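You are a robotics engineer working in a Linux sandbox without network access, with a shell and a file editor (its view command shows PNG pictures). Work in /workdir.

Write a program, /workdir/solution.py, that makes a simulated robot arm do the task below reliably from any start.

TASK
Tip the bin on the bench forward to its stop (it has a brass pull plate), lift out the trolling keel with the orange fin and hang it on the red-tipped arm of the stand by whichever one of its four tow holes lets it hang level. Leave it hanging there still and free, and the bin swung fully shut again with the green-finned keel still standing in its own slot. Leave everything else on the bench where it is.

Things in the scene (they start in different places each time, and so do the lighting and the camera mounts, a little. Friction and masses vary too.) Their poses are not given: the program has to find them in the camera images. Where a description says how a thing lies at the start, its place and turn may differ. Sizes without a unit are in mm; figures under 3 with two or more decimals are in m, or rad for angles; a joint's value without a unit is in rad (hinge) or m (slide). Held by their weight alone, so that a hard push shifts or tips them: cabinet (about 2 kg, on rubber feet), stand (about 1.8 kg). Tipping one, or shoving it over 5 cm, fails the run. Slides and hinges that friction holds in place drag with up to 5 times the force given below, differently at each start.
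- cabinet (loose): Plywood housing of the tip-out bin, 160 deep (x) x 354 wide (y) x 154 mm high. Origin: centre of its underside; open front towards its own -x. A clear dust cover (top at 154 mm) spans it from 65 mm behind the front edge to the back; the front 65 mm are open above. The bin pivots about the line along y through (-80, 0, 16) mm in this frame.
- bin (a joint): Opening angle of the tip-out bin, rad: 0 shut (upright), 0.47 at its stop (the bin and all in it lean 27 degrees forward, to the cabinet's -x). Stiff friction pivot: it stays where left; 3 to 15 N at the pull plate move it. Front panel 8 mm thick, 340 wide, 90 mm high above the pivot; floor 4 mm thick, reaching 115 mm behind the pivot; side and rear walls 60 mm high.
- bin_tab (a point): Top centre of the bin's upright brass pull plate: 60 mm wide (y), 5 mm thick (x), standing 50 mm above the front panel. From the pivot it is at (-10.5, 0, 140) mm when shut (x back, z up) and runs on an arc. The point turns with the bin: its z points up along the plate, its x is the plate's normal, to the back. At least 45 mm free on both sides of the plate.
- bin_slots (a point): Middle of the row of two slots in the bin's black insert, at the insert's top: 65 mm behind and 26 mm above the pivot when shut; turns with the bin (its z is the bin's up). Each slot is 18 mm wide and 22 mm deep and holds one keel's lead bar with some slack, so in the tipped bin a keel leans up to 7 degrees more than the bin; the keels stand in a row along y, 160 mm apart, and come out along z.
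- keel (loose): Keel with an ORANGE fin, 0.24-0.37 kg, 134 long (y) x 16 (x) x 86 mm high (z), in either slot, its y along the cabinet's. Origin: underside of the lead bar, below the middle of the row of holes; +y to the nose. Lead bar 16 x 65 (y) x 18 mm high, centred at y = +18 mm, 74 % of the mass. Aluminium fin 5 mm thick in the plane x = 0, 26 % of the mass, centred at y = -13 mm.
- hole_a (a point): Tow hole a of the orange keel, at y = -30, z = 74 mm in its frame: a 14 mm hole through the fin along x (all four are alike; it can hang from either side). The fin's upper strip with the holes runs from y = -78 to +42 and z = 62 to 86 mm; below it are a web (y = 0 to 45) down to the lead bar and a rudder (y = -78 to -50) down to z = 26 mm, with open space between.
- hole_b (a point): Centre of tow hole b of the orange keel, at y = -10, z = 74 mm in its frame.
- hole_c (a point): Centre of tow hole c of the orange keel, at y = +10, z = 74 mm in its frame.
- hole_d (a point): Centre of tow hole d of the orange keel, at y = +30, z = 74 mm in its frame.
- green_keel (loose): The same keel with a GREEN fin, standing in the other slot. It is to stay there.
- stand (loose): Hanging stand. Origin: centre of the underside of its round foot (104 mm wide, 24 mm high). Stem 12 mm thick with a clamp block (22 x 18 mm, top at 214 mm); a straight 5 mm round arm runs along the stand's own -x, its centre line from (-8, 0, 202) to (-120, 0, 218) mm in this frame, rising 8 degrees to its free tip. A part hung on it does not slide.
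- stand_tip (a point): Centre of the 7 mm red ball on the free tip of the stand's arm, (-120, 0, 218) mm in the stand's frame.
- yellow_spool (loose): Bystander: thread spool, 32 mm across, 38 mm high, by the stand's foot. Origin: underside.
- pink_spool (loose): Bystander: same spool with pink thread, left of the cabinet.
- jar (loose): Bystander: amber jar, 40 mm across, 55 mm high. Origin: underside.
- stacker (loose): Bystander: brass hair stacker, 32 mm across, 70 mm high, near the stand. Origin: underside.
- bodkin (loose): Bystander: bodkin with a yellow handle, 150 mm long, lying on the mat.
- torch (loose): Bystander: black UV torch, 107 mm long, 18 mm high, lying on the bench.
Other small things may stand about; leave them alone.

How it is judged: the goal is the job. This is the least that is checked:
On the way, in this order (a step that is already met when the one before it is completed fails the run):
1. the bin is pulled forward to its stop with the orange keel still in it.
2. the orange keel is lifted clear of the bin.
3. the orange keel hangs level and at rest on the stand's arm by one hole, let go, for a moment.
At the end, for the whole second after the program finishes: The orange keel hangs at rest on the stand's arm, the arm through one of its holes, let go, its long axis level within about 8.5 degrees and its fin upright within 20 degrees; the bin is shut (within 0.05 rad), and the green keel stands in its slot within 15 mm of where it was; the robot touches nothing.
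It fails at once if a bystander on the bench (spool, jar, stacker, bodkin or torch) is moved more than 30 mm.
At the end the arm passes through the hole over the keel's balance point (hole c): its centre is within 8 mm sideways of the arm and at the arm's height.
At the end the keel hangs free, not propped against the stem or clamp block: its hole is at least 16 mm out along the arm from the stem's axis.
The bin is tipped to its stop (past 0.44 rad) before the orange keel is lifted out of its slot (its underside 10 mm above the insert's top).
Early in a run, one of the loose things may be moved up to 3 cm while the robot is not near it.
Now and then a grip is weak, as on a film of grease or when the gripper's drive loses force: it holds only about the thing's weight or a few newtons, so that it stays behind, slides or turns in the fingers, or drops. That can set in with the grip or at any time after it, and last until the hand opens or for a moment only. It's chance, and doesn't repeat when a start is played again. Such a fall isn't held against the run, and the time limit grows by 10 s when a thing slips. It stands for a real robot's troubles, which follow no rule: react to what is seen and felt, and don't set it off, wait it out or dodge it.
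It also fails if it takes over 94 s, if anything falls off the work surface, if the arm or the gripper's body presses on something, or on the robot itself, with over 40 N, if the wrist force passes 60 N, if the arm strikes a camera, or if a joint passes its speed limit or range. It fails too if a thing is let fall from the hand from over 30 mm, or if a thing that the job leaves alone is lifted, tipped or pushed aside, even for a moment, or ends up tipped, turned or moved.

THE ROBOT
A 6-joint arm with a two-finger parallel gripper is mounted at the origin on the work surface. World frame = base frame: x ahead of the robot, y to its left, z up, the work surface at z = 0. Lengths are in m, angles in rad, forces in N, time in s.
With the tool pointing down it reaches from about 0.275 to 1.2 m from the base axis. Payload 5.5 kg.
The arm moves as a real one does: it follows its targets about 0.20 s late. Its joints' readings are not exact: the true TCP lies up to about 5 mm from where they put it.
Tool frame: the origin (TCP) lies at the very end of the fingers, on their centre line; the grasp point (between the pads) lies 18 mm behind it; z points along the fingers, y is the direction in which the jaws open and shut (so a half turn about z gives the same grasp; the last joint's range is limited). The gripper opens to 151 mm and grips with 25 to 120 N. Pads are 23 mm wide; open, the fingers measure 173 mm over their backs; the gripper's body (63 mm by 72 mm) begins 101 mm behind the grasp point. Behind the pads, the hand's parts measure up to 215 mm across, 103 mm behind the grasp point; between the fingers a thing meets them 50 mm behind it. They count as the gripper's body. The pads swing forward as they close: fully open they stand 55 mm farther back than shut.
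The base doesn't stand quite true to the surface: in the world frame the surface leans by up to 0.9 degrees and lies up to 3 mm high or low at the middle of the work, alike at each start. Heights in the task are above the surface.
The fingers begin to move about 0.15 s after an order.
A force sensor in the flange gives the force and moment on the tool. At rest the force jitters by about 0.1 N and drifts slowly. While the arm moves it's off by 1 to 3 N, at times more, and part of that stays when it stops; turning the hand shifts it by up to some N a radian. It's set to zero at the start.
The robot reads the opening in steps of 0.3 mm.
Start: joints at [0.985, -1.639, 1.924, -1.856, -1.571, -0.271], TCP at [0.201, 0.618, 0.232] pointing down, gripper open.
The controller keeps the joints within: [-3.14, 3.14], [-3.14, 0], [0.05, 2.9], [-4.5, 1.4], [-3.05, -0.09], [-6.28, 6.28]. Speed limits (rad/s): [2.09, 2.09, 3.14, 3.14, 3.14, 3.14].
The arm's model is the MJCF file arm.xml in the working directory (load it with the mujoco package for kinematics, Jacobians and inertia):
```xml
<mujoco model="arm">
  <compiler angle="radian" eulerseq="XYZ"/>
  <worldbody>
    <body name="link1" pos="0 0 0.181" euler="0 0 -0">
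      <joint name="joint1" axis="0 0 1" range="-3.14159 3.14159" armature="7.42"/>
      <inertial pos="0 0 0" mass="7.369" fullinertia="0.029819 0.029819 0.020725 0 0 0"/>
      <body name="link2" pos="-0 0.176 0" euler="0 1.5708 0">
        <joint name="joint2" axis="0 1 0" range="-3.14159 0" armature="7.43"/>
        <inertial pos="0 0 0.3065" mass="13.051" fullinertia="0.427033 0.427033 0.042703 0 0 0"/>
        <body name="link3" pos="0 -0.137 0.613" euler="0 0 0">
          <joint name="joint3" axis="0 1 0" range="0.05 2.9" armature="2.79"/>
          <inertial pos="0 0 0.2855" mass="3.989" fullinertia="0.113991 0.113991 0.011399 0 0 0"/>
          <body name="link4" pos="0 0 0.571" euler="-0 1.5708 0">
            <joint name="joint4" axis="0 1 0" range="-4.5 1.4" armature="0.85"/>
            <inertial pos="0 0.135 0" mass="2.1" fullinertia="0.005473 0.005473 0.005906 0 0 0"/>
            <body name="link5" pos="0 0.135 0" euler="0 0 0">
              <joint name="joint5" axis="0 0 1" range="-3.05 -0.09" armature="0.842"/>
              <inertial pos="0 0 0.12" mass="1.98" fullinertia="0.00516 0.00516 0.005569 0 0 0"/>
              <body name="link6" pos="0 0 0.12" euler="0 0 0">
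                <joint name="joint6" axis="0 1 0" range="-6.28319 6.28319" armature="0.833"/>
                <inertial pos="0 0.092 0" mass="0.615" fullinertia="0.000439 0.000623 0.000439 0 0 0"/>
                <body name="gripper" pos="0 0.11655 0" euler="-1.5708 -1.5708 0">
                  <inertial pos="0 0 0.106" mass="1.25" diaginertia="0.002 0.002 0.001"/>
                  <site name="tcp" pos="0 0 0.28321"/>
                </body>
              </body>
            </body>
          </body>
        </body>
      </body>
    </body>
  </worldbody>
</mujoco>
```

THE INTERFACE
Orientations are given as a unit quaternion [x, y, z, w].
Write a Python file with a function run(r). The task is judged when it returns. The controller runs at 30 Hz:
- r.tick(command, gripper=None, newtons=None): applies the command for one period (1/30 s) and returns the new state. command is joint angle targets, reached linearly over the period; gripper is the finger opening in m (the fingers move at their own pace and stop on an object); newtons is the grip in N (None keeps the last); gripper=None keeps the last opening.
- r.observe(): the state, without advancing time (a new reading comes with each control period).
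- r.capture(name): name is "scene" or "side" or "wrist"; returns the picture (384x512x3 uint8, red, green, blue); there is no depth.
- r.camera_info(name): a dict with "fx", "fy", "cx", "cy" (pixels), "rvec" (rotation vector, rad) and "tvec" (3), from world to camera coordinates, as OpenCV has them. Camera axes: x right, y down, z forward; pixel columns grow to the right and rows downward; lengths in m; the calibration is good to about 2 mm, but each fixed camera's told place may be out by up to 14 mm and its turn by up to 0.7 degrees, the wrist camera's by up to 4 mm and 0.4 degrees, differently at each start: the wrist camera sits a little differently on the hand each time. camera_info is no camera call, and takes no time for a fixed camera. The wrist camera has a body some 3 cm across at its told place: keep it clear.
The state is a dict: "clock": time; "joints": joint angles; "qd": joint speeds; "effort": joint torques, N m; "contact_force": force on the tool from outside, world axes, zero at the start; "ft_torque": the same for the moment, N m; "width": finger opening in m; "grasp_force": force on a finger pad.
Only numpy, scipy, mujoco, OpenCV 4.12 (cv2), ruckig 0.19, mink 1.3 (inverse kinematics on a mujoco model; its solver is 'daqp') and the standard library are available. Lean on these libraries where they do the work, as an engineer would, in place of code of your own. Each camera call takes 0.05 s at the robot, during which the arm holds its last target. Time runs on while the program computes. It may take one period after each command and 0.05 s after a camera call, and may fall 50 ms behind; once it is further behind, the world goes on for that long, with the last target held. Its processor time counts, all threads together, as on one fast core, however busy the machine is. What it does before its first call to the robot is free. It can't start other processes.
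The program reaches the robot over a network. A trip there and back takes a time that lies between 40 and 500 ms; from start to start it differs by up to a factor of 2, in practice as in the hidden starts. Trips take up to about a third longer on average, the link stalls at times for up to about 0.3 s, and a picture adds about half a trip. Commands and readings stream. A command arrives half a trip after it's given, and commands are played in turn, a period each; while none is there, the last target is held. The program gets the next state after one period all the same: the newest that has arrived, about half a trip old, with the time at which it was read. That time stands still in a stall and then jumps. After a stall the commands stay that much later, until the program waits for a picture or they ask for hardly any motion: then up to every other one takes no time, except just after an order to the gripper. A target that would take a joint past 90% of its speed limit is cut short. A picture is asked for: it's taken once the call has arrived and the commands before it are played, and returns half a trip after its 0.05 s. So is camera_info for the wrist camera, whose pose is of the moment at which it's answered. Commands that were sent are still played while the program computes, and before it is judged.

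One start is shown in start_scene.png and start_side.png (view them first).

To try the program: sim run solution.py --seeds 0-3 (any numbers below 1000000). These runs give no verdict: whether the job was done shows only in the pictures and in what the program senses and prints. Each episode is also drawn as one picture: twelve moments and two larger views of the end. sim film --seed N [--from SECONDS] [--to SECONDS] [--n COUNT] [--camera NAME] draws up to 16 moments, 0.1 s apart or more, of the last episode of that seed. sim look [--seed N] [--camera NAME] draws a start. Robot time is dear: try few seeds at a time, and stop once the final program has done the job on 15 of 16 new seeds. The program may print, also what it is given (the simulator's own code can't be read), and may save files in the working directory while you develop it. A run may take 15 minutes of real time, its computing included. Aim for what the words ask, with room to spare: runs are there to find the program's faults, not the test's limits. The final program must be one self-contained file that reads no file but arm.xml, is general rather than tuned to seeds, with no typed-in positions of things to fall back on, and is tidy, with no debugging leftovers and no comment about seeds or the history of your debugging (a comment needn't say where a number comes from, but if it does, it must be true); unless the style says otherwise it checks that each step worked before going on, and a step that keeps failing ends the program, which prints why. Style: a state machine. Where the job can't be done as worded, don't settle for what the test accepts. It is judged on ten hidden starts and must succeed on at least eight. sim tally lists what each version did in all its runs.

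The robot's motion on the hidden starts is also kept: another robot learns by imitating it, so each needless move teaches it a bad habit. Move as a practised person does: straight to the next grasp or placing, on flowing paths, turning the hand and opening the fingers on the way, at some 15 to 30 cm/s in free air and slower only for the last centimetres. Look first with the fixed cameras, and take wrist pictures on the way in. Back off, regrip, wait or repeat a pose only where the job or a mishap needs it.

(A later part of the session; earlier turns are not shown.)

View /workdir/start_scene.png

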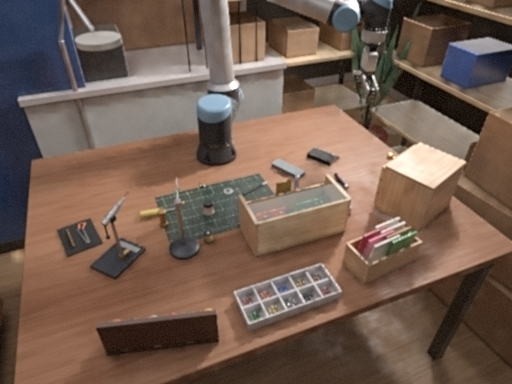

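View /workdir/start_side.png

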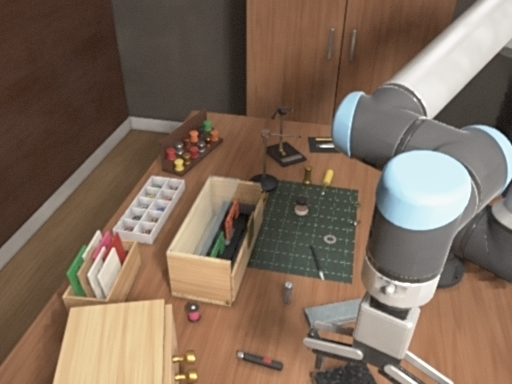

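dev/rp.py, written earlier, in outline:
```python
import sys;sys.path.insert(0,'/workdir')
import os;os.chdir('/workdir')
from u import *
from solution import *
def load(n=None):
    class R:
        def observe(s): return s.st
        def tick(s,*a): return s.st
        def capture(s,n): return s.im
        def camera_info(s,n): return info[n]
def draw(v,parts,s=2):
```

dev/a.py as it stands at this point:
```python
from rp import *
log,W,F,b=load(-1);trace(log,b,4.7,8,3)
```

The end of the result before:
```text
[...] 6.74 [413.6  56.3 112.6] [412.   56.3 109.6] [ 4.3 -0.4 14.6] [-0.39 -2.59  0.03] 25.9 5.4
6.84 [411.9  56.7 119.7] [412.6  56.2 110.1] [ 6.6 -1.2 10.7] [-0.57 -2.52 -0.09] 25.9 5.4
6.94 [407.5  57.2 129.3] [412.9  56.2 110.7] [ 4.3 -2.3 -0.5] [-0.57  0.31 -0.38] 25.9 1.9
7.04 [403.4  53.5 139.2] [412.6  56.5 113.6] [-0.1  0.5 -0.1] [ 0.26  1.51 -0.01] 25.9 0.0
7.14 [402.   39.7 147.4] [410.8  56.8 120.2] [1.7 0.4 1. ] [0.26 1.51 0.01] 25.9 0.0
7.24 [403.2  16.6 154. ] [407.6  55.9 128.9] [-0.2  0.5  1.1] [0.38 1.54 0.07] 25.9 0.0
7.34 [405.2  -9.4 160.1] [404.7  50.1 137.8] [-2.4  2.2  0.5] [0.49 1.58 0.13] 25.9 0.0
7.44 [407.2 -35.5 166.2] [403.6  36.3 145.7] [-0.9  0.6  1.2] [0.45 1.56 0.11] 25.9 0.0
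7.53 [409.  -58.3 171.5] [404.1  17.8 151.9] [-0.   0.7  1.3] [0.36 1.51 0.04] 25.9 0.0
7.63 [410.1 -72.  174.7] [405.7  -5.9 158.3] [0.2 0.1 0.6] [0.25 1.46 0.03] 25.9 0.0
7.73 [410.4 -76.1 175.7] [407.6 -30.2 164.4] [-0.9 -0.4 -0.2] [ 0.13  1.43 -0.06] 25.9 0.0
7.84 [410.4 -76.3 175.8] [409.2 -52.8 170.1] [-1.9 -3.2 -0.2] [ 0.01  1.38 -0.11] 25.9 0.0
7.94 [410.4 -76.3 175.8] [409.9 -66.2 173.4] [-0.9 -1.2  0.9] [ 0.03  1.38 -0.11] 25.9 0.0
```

```bash
cd /workdir; sim run dev/rec.py --seeds 3-8
```

```text
seed 3: ran (24.35 s, 0.32 s of it while the program computed)
  peaks (forces smoothed over 0.04 s; joint_speed as a share of its limit): {'wrist_N': 29.0, 'joint_speed': 0.37}
  printed:
    0.0 survey
         [0.635 0.165 0.    0.075 0.    0.   ] 1.0372007 [ 0.638 -0.192  0.    -0.18   0.     0.   ] 1.3580245 [0.0007 0.0803 0.2239]
    0.9 locate_cabinet
         [ 0.6238  0.1658  0.0011  0.0668 -0.0024 -0.004 ] 0.9285714285714286 [ 0.2738 -0.198 ]
    3.9 tip_bin
    6.2 locate_keel
         [ 0.6224  0.1643 -0.0004  0.0551 -0.0096 -0.0129] 0.4771681983625067 0.7818181818181819
         [ 0.0628 -0.0715  0.0056  0.0009 -0.0427 -0.0032] 0.788235294117647 0.1091969
    8.2 grasp_keel
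    9.8 sight_stand
         held [ 23.4    -59.6409   0.005 ] 4.379370002922029 -0.17601892428008625 5.8607492 7.8061166
         0.6116786 [383.1916 124.4873] -0.192 60.36342329739096
    12.8 aim
         held [ 23.4    -60.2544   0.005 ] 4.54618733514985 0.10954009188519365 5.819468 7.4536996
         0.7382698 [287.4013 161.1926] -0.18 60.4018714681969
         [ 0.5101 -0.1646  0.2197] 7.786788372117708e-05
    14.2 thread
         0.73874396 [-0.0001  0.0002  0.    ] 0.95967174 [-0.4306 -0.0327 -3.2425]
    16.8 release
         0.124768674
    17.4 shut_bin
    21.2 check
         [ 0.6203  0.1638  0.0029  0.057  -0.0054 -0.0137] -0.004463059007920465 0.8362068965517241
    done: the keel hangs level and the bin is shut
    rec 219310126.pkl
seed 4: ran (25.17 s, 0.23 s of it while the program computed)
  peaks (forces smoothed over 0.04 s; joint_speed as a share of its limit): {'wrist_N': 26.35, 'joint_speed': 0.37}
  printed:
    0.0 survey
         [0.65  0.135 0.    0.075 0.    0.   ] 0.8633174 [ 0.62  -0.318  0.    -0.18   0.     0.   ] 1.382912 [0.0004 0.0803 0.2239]
    0.8 locate_cabinet
         [ 0.6626  0.1191 -0.0027  0.0718  0.0042 -0.0124] 0.8484848484848485 [ 0.2741 -0.1757]
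    3.9 tip_bin
    6.2 locate_keel
         [ 0.6626  0.1171 -0.0065  0.0661 -0.0093 -0.0113] 0.4917822997385169 0.7727272727272727
         [ 0.0627 -0.0667  0.0049  0.0011 -0.0474 -0.0008] 0.7191011235955056 0.10452248
    8.2 grasp_keel
    9.8 sight_stand
         held [ 21.2    -60.2458  -0.005 ] 4.570100526169726 -0.20838352447505315 4.6931825 10.323361
         0.44126976 [427.0032 130.4769] -0.18 68.36255094701318
    13.1 aim
         held [ 21.4    -59.9564  -0.005 ] 4.468645620779984 -0.2233924078849725 4.721993 8.167753
         0.68955886 [289.1205 163.249 ] -0.16799999999999998 68.40937213864738
         [ 0.5234 -0.3014  0.2171] 0.0007139545126947942
    14.7 thread
         0.66970706 [0.0004 0.0002 0.    ] 0.96908003 [ 0.1264 -0.2574 -2.1111]
    17.3 release
         0.1251206
    17.9 shut_bin
    22.1 check
         [ 0.6601  0.1205 -0.0015  0.0708 -0.0035 -0.0116] -0.007652645254811994 0.9224137931034483
    done: the keel hangs level and the bin is shut
    rec 219307609.pkl
seed 5: ran (24.75 s, 0.19 s of it while the program computed)
  peaks (forces smoothed over 0.04 s; joint_speed as a share of its limit): {'wrist_N': 22.21, 'joint_speed': 0.44}
  printed:
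    0.0 survey
         [0.56 0.21 0.   0.15 0.   0.  ] 1.075556 [ 0.572 -0.246  0.     0.     0.     0.   ] 1.2012452 [-0.0001  0.0803  0.2239]
    0.8 locate_cabinet
         [ 0.5592  0.2193 -0.0019  0.1766  0.0104 -0.0124] 0.8863636363636364 [ 0.3078 -0.1703]
    3.5 tip_bin
    5.9 locate_keel
         [ 0.5575  0.2177 -0.0029  0.1625 -0.0037 -0.0167] 0.4786941626967033 0.8181818181818182
         [ 0.0626 -0.0724  0.0052  0.0041 -0.0481 -0.0022] 0.8433734939759037 0.109043576
    7.8 grasp_keel
    9.4 sight_stand
         held [ 23.     -63.1879   0.015 ] 5.410417584008489 0.01473839521642617 6.1526833 10.229504
         0.6587033 [398.7605 119.7341] 0.0 63.904370651772844
    12.8 aim
         held [ 23.6    -60.6546   0.02  ] 4.146460320249321 0.49628608049992806 6.5629396 9.338039
         0.8819954 [290.3479 160.535 ] 0.012 63.96223473776955
         [ 0.4532 -0.239   0.2146] 8.0429988000168e-06
    14.2 thread
         0.6660135 [-0.0013  0.0006  0.    ] 0.9700107 [-0.8851 -0.3374  0.4956]
    16.8 release
         0.13179527
    17.5 shut_bin
    21.7 check
         [ 0.5566  0.2197 -0.0005  0.1739  0.0075 -0.0088] -0.004603527556056041 0.9482758620689655
    done: the keel hangs level and the bin is shut
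    rec 219310439.pkl
seed 6: ran (15.67 s, 0.31 s of it while the program computed)
  peaks (forces smoothed over 0.04 s; joint_speed as a share of its limit): {'wrist_N': 17.06, 'joint_speed': 0.29}
  printed:
    0.0 survey
         [ 0.59   0.09   0.    -0.075  0.     0.   ] 0.8595353 [ 0.602 -0.258  0.    -0.3    0.     0.   ] 1.2975849 [-0.0007  0.0803  0.2239]
    0.9 locate_cabinet
         [ 0.5905  0.0884  0.0073 -0.0289  0.0004 -0.0141] 0.5806451612903226 [-0.1521  0.301 ]
    4.1 tip_bin
    6.4 locate_keel
         [ 0.5859  0.0902  0.0059 -0.0367  0.0123 -0.0146] 0.4253921982430663 0.7786259541984732
    locate_keel: the bin stands at 0.43 rad, short of its stop
    8.0 tip_bin
    9.6 locate_keel
         [ 0.5833  0.0907  0.0052 -0.037   0.012  -0.0135] 0.43803528790767293 0.8120300751879699
    locate_keel: the bin stands at 0.44 rad, short of its stop
    11.2 tip_bin
    12.7 locate_keel
         [ 0.5799  0.0911  0.0058 -0.0381  0.0135 -0.0112] 0.4360920641490431 0.8473282442748091
    locate_keel: the bin stands at 0.44 rad, short of its stop
    giving up: the bin stands at 0.44 rad, short of its stop
    rec 219295208.pkl
seed 7: ran (17.32 s, 0.34 s of it while the program computed)
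  peaks (forces smoothed over 0.04 s; joint_speed as a share of its limit): {'wrist_N': 21.1, 'joint_speed': 0.36}
  printed:
    0.0 survey
         [ 0.68   0.225  0.    -0.075  0.     0.   ] 0.83307934 [ 0.632 -0.228  0.     0.18   0.     0.   ] 1.3141494 [0.0016 0.0803 0.2239]
    0.9 locate_cabinet
         [ 0.6825  0.1998 -0.     -0.087   0.0106 -0.002 ] 0.6326530612244898 [ 0.2368 -0.1725]
    3.8 tip_bin
    6.1 locate_keel
         [ 0.6766  0.2036  0.0015 -0.0965  0.0173 -0.0106] 0.4287219458419352 0.7547169811320755
    locate_keel: the bin stands at 0.43 rad, short of its stop
    8.1 tip_bin
    10.0 locate_keel
         [ 0.6726  0.2035  0.001  -0.1003  0.0243 -0.0166] 0.4259779424485043 0.7727272727272727
    locate_keel: the bin stands at 0.43 rad, short of its stop
    12.1 tip_bin
    14.0 locate_keel
         [ 0.6664  0.2038  0.0014 -0.0972  0.0316 -0.0172] 0.41401554556805187 0.7727272727272727
    locate_keel: the bin stands at 0.41 rad, short of its stop
    giving up: the bin stands at 0.41 rad, short of its stop
    rec 219314094.pkl
seed 8: ran (27.84 s, 0.5 s of it while the program computed)
  peaks (forces smoothed over 0.04 s; joint_speed as a share of its limit): {'wrist_N': 20.27, 'joint_speed': 0.41}
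  printed:
    0.0 survey
         [0.665 0.15  0.    0.15  0.    0.   ] 0.6858643 [ 0.638 -0.258  0.    -0.21   0.     0.   ] 1.3106194 [0.0021 0.0803 0.2239]
    0.8 locate_cabinet
         [ 0.6538  0.1581  0.0008  0.1591  0.0044 -0.0025] 0.7244094488188977 [-0.1603  0.298 ]
    4.0 tip_bin
    6.3 locate_keel
         [ 0.6508  0.1609  0.0019  0.1523 -0.0052 -0.0055] 0.47219700399348086 0.8832116788321168
         [ 0.0627  0.0891  0.0052 -0.0027 -0.04   -0.0039] 0.7956989247311828 0.11120357
    7.9 grasp_keel
    9.6 sight_stand
         held [ 21.6    -59.6759  -0.005 ] 4.505355979406418 1.2914766918843839 8.550108 6.010024
         0.6586434 [358.8487 147.7939] -0.19799999999999998 60.564891956550184
    13.3 aim
         held [ 21.4    -59.7257  -0.01  ] 4.663964627349544 0.667300322765044 8.0241375 5.5689526
         0.73236465 [285.5569 155.4595] -0.22199999999999998 60.601608753085145
         [ 0.4954 -0.2353  0.2161] 0.004166055146393279
    aim: the two sightings of the red tip disagree
    14.6 sight_stand
         held [ 21.8    -59.3866  -0.005 ] 5.181508832356469 0.5277529232771911 8.179642 5.95175
         0.59801346 [393.7403 124.9112] -0.20999999999999996 60.647144524836406
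    15.9 aim
         held [ 21.6    -59.6759  -0.005 ] 4.623216283948115 1.0414766918844407 8.339226 5.826859
         0.75509584 [285.6823 161.1734] -0.20999999999999996 60.65015373837498
         [ 0.4953 -0.2357  0.2182] 0.00020968678037388685
    17.4 thread
         0.7273157 [ 0.     -0.0001  0.    ] 0.97022563 [-0.1934  0.3622  3.6334]
    20.0 release
         0.11882601
    20.6 shut_bin
    24.6 check
         [ 0.6505  0.1576  0.0033  0.1514  0.0018 -0.0124] -0.007767158748516674 0.8852459016393442
    done: the keel hangs level and the bin is shut
    rec 219346499.pkl
seed 3 drawn, picture: /workdir/pics/film_16_3.png
seed 4 drawn, picture: /workdir/pics/film_16_4.png
seed 5 drawn, picture: /workdir/pics/film_16_5.png
seed 6 drawn, picture: /workdir/pics/film_16_6.png
seed 7 drawn, picture: /workdir/pics/film_16_7.png
seed 8 drawn, picture: /workdir/pics/film_16_8.png
6 run
```

```bash
cd /workdir; cat > dev/a.py <<'E'
from rp import *
ims=[]
for n in ('219295208','219314094'):
  log,W,F,b=load(n)
  c,s=find_cabinet(W[0],survey_cabinet(F[:2])[0]);ims.append(draw(W[0],cabinet_parts(c),2.6)[:900,560:1330])
  c,a,s=find_bin(W[1],c);ims.append(draw(W[1],cabinet_parts(c,a),2.6)[:900,460:1330])
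  trace(log,b,5.2,6.8,4);print()
cv2.imwrite('dev/m1.png',np.vstack([np.hstack(ims[:2]),np.hstack(ims[2:])]))
log,W,F,b=load('219346499')
mont([draw(v,None,3)[250:650,700:1500] for v in W[2:6]],2,'dev/m2.png')
for v in W[2:6]: print(pose_of(v.hand),v.st['clock'],v.st['qd'])
E
python dev/a.py
```

View /workdir/dev/m1.png

View /workdir/dev/m2.png

```text
5.30 [482.9  93.4 140.7] [493.2  93.2 154.4] [-0.6  0.7 -0.7] [ 0.05  0.46 -0.02] 25.9 0.0
5.42 [473.8  93.6 136.6] [490.5  93.2 148.5] [5.8 0.7 9.6] [ 0.19 -2.63  0.07] 25.9 3.9
5.56 [464.1  93.8 132.2] [487.2  93.  145.5] [ 8.7 -0.3 15.8] [ 0.13 -4.05  0.08] 25.9 5.7
5.70 [454.9  94.  127. ] [478.7  93.1 140.9] [ 6.4  1.3 14.9] [-0.01 -3.59  0.04] 25.9 5.5
5.83 [446.3  94.1 121.2] [469.8  93.3 136.8] [ 4.8  0.4 13.9] [ 0.02 -3.17  0.04] 25.9 5.2
5.97 [440.   94.2 116.5] [459.7  93.5 131.4] [ 4.8  1.2 13.8] [ 0.02 -2.69  0.08] 25.9 4.8
6.09 [437.2  94.3 114.2] [451.3  93.7 126.1] [ 2.5 -0.6 14.7] [ 0.01 -2.26  0.04] 25.9 4.5
6.23 [436.6  94.3 113.8] [443.7  93.9 120.6] [ 1.9  0.9 12.8] [-0.04 -1.76  0.01] 25.9 4.2
6.37 [436.6  94.3 113.8] [439.8  94.  117.5] [ 1.9  0.2 11.2] [-0.04 -1.56 -0.03] 25.9 4.0
6.50 [436.6  94.3 113.8] [438.4  94.  116.2] [ 1.9  0.2 10.9] [-0.02 -1.53 -0.01] 25.9 4.0
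6.63 [437.6  94.3 114.7] [438.   94.  115.9] [ 2.7  0.1 10.9] [-0.01 -1.55  0.01] 25.9 4.0
6.76 [439.7  94.3 118.2] [438.   94.  115.9] [ 2.2  0.3 10.4] [-0.03 -1.43 -0.02] 25.9 3.8

5.20 [560.1 210.7 126. ] [581.1 209.  139. ] [10.8 -2.5 20.1] [-1.07 -5.27 -0.18] 25.9 7.3
5.33 [550.7 211.5 121.1] [575.7 209.6 135.4] [ 9.1 -1.1 17.9] [-0.47 -4.89 -0.07] 25.9 7.1
5.47 [541.8 212.3 115.4] [566.9 210.5 130.8] [ 9.   0.5 17.8] [-0.29 -4.39 -0.01] 25.9 6.8
5.60 [534.1 212.9 109.7] [557.6 211.4 125.9] [ 7.   0.4 16. ] [-0.17 -3.92  0.03] 25.9 6.4
5.73 [529.6 213.3 106.1] [548.4 212.2 120.2] [ 4.9  0.8 17.4] [-0.06 -3.44  0.07] 25.9 6.1
5.88 [528.2 213.4 105. ] [539.7 213.  114.1] [ 3.6  1.5 16.5] [ 0.12 -2.9   0.15] 25.9 5.7
6.00 [528.  213.4 104.8] [534.3 213.5 110.2] [ 2.8  1.8 14.2] [ 0.43 -2.49  0.33] 25.9 5.3
6.13 [528.  213.4 104.8] [531.3 213.8 108.1] [ 2.8  3.2 13.8] [ 0.79 -2.44  0.54] 25.9 5.2
6.27 [528.3 213.4 105.1] [530.3 213.8 107.5] [ 4.3  3.6 13.3] [ 0.93 -2.65  0.65] 25.9 5.4
6.41 [530.1 213.3 107. ] [530.  213.9 107.3] [ 4.7  3.7 12.1] [ 1.   -2.66  0.72] 25.9 5.5
6.54 [531.1 213.2 112.8] [530.3 213.8 107.5] [6.1 4.  9.6] [ 1.08 -2.57  0.74] 25.9 5.4
6.67 [526.7 213.5 124.1] [531.  213.7 108.4] [10.6  3.3  0.6] [ 0.97 -2.15  0.66] 25.9 5.0
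6.79 [521.1 209.4 137.3] [530.5 213.3 111.1] [-1.6  0.1 -0.1] [0.14 1.63 0.02] 25.9 0.0

[ 0.4123 -0.2614  0.2211 -0.2091  0.      0.0003] 13.2917 [-0.025   0.0123 -0.0068 -0.0018 -0.0024 -0.0139]
[ 0.4662 -0.2659  0.2065 -0.21   -0.0004  0.0003] 14.575 [ 0.0022  0.0028 -0.0014 -0.0014 -0.0009  0.0023]
[ 0.3859 -0.2677  0.2225 -0.222  -0.0003  0.0102] 15.8917 [-0.0074 -0.0055  0.0025  0.0054  0.0012 -0.006 ]
[ 0.4665 -0.2624  0.2059 -0.222  -0.0005  0.0103] 17.3833 [ 0.0028  0.0029 -0.0006 -0.0025 -0.0006  0.0031]
```

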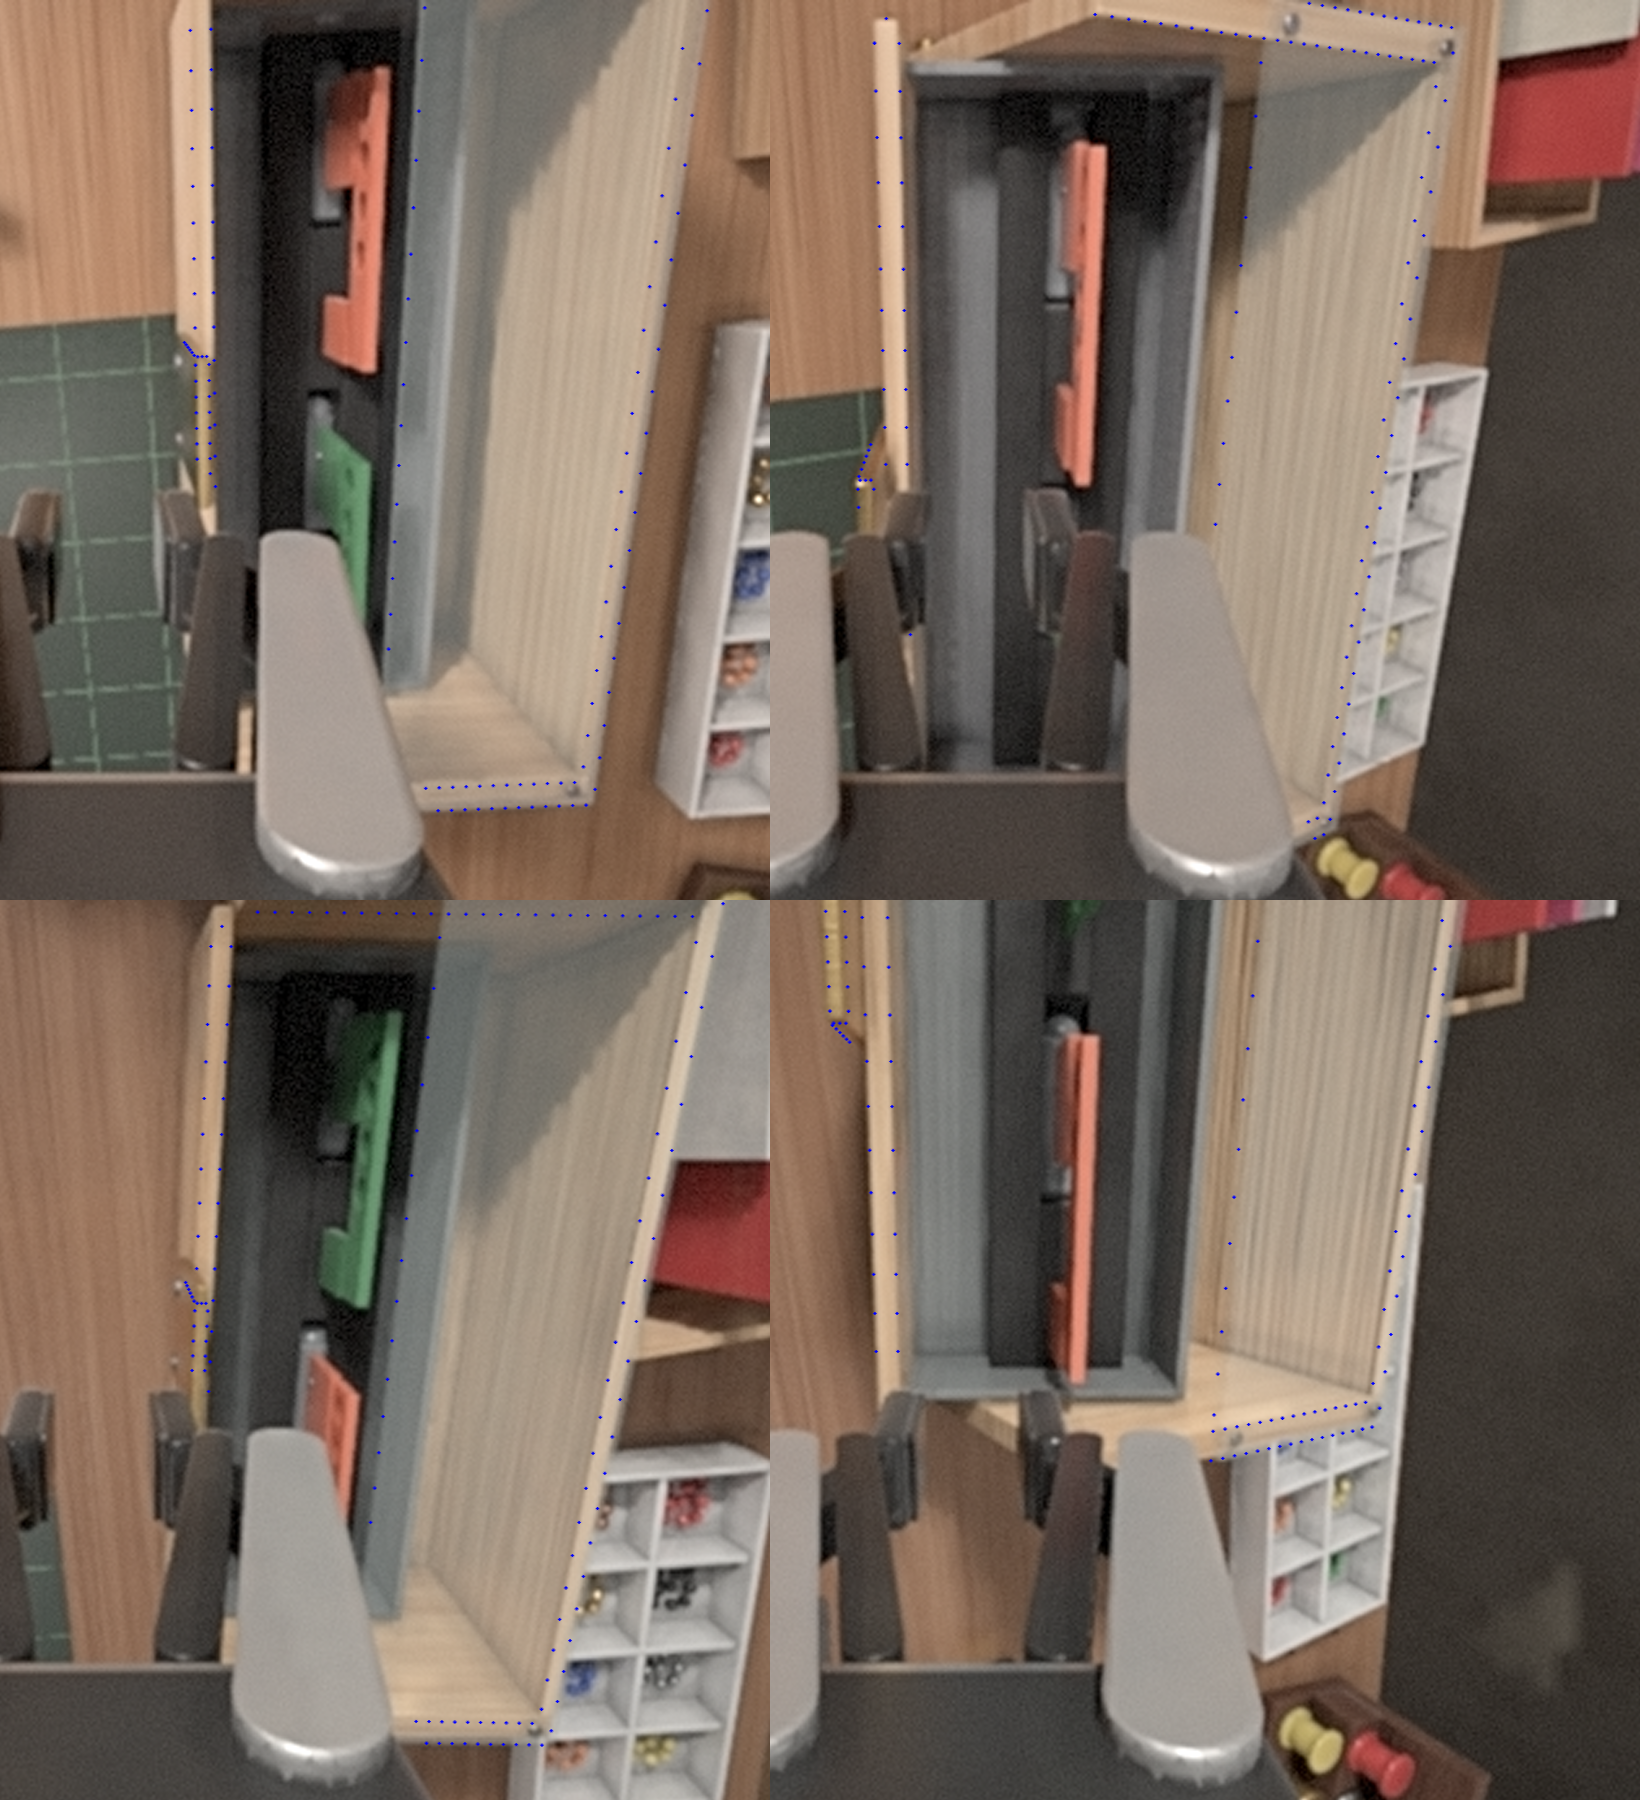

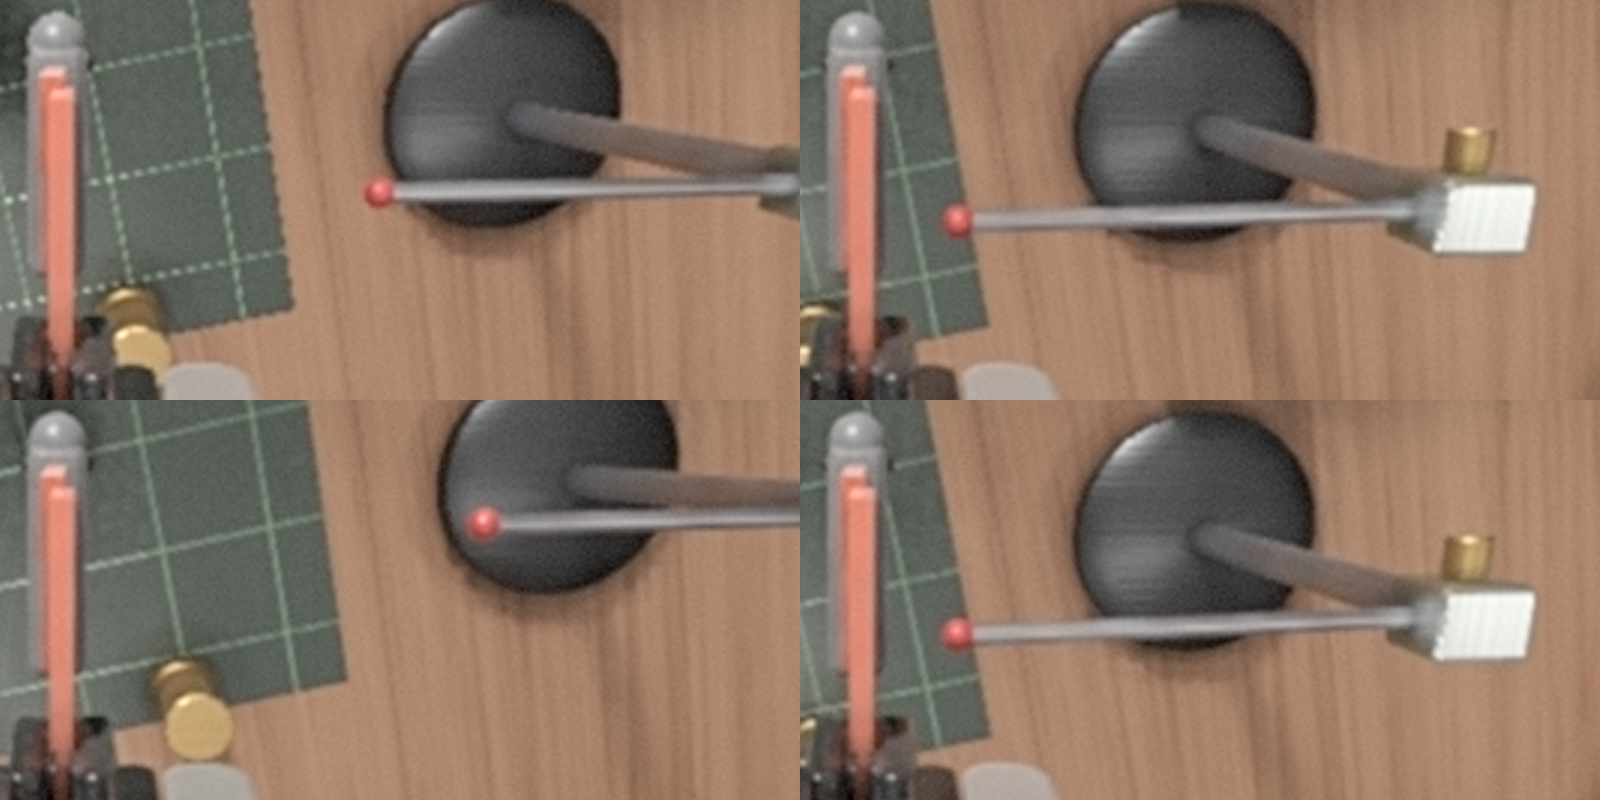

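```bash
cd /workdir; cat > dev/b1.py <<'E'
from rp import *
runs={'1':('2183930',[1],[-1]),'2':('219259351',[1],[-1]),'3':('219310126',[1],[-1]),'4':('219307609',[1],[-1]),'5':('219310439',[1],[-1]),'8':('219346499',[1],[-1])}
# mean signed colour-gradient profile across y-parallel lines, in bin coordinates
out={}
for k,(n,o,c) in runs.items():
    log,W,F,b=load(n);c0,s=find_cabinet(W[0],survey_cabinet(F[:2])[0]);c1,a,s=find_bin(W[1],c0)
    for v,B,tag in ((W[0],bin_frame(frame(c0),0),'shut'),(W[1],bin_frame(frame(c1),a),'open')):
      for z,xs in ((26,np.arange(20,100,.25)),(60,np.arange(100,125,.25))):
        P=apply(B,grid(xs,np.arange(-150,150,2.),[z])[:,:,0]*MM);uv=v.project(P);w=v.sample(uv,v.free)>.99;ok=w.all(0)
        pr=v.sample(uv)[:,ok];g=np.median(ndimage.gaussian_filter1d(pr.mean(2),2,axis=0,order=1,mode='nearest'),1)*4
        j=signal.find_peaks(abs(g),height=2.5)[0];print(k,tag,z,[(float(xs[i]),int(g[i])) for i in j])
      if tag=='open':
        ys=np.arange(145,175,.25)*(1 if k=='8' else -1);uv=v.project(apply(B,grid(np.arange(20,105,2.),ys,[60])[:,:,0]*MM));g=np.median(ndimage.gaussian_filter1d(v.sample(uv).mean(2),2,axis=1,order=1,mode='nearest'),0)*4
        j=signal.find_peaks(abs(g),height=2.5)[0];print(k,'side',[(float(ys[i]),int(g[i])) for i in j])
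E
python dev/b1.py
```

```text
1 shut 26 [(26.75, -3), (29.75, -9), (56.25, 4), (57.5, 6), (72.0, -2), (75.5, 5), (82.5, 22), (89.75, -41), (93.5, 8)]
1 shut 60 [(110.5, 3)]
1 open 26 [(21.75, -3), (29.75, -4), (31.75, -3), (34.5, -13), (37.0, 5), (56.75, -3), (59.25, 3), (61.0, 5), (61.5, 6), (63.5, 3), (70.0, 11), (73.5, 23), (80.5, -43), (83.5, 2), (94.25, 4)]
1 open 60 [(104.25, 3), (105.25, 3), (106.25, 3), (111.25, 31), (116.0, -27)]
1 side [(-149.75, 4), (-150.25, 5), (-150.75, 5), (-159.25, 17), (-162.5, -8), (-167.0, 8)]
2 shut 26 [(31.5, -9), (32.0, -9), (35.25, 5), (36.25, 4), (55.75, 2), (56.5, 4), (57.0, 4), (57.75, 3), (73.0, 4), (74.0, 3), (75.0, 3), (81.5, 17), (88.25, -24), (89.0, -24), (95.25, 6), (96.5, 7), (98.75, 17)]
2 shut 60 [(111.25, 10), (115.5, 4), (116.0, 4)]
2 open 26 [(22.5, -4), (28.75, -13), (29.25, -13), (34.5, -7), (37.0, 7), (43.5, -2), (44.75, -3), (45.25, -3), (56.25, -2), (58.5, 4), (59.0, 4), (59.75, 5), (61.0, 5), (62.0, 8), (63.0, 7), (72.0, 34), (79.0, -40), (96.25, -13)]
2 open 60 [(105.25, 4), (106.0, 3), (107.0, 2), (111.5, 39), (114.75, -2), (119.5, -4), (120.5, -3), (124.0, 7)]
2 side [(-148.75, 18), (-157.75, 2), (-158.75, 2), (-161.5, -14), (-162.25, -17), (-165.25, 25)]
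3 shut 26 [(27.0, -3), (32.0, -20), (35.0, 12), (56.75, 4), (71.5, 2), (72.75, 4), (73.25, 4), (74.0, 4), (74.75, 3), (76.75, -2), (77.25, -2), (77.75, -2), (81.25, 25), (88.25, -26), (94.25, 6), (95.0, 7), (99.0, 12)]
3 shut 60 [(111.0, 15)]
3 open 26 [(22.25, -7), (25.5, -4), (26.5, -4), (27.0, -4), (29.0, -4), (29.5, -4), (30.25, -5), (34.75, -11), (36.75, 3), (55.75, -3), (59.0, 4), (61.25, 8), (62.0, 9), (68.5, 6), (71.75, 30), (78.5, -41), (95.0, -7)]
3 open 60 [(105.5, 4), (106.0, 4), (111.25, 41), (115.5, -18), (119.5, 3), (122.5, -6)]
3 side [(-149.0, 16), (-149.5, 15), (-152.0, 7), (-153.0, 6), (-153.75, 4), (-158.25, 2), (-158.75, 2), (-162.0, -13), (-164.75, 25), (-171.0, -3), (-171.5, -3), (-172.5, -6), (-173.25, -7)]
4 shut 26 [(26.5, -3), (27.5, -3), (30.75, -12), (34.5, 9), (57.25, 2), (74.25, 4), (75.0, 4), (80.0, -2), (80.5, -2), (81.25, -2), (81.75, -2), (85.25, 25), (92.5, -28), (95.5, 7)]
4 shut 60 [(111.0, 12), (115.0, 3), (124.0, -3)]
4 open 26 [(20.75, -6), (23.5, -3), (24.25, -3), (25.25, -3), (25.75, -3), (27.75, -4), (28.25, -4), (28.75, -5), (33.5, -10), (35.75, 4), (54.75, -3), (55.25, -3), (58.75, 4), (60.0, 5), (61.25, 6), (71.25, 31), (78.0, -39), (93.75, -5)]
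4 open 60 [(105.5, 3), (106.25, 4), (106.75, 3), (111.25, 34), (115.25, -9), (118.0, 5), (120.5, -7), (123.25, 2), (123.75, 2)]
4 side [(-147.25, 9), (-149.25, 4), (-150.0, 4), (-156.0, 6), (-159.0, -11), (-161.0, 15), (-164.75, 4), (-167.75, -3), (-168.5, -2), (-170.0, -3), (-170.5, -2)]
5 shut 26 [(27.5, -5), (30.75, -13), (34.0, 8), (34.5, 8), (54.25, -3), (57.5, 5), (58.0, 5), (71.5, -3), (75.25, 8), (82.0, 25), (89.25, -48), (93.0, 5), (93.75, 4), (99.25, 9)]
5 shut 60 [(111.0, 4), (114.75, -4)]
5 open 26 [(21.75, -5), (28.5, -2), (29.0, -2), (34.0, -21), (36.75, 6), (53.25, 3), (55.5, -3), (56.0, -3), (58.0, 4), (59.5, 3), (60.0, 3), (63.25, 3), (72.25, 20), (79.5, -52), (82.5, 2), (83.0, 2), (94.25, 6)]
5 open 60 [(104.5, 4), (105.5, 5), (106.0, 5), (111.5, 33), (116.0, -26), (120.25, 3)]
5 side [(-148.75, 5), (-149.75, 4), (-150.5, 3), (-159.5, 9), (-162.0, -4), (-163.5, -9), (-166.25, 3)]
8 shut 26 [(20.75, -2), (27.25, -2), (27.75, -2), (28.25, -2), (31.75, -15), (35.0, 3), (35.75, 2), (55.5, 4), (56.5, 4), (57.0, 4), (71.75, 2), (72.75, 4), (73.75, 3), (81.25, 17), (88.0, -34), (97.75, 21)]
8 shut 60 [(111.0, 11), (114.25, -3), (114.75, -3)]
8 open 26 [(22.0, -4), (29.75, -5), (31.75, -2), (35.0, -15), (37.5, 3), (38.0, 2), (57.5, 2), (61.5, 8), (66.0, -2), (71.75, 32), (78.75, -45), (82.0, 2)]
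8 open 60 [(102.5, 2), (103.25, 2), (105.0, 3), (106.0, 4), (111.25, 35), (115.75, -26), (118.25, 6), (120.5, -2)]
8 side [(145.75, -2), (146.5, -2), (147.0, -3), (149.0, 2), (153.0, 16), (158.25, 2), (162.75, 6), (165.5, 11)]
```

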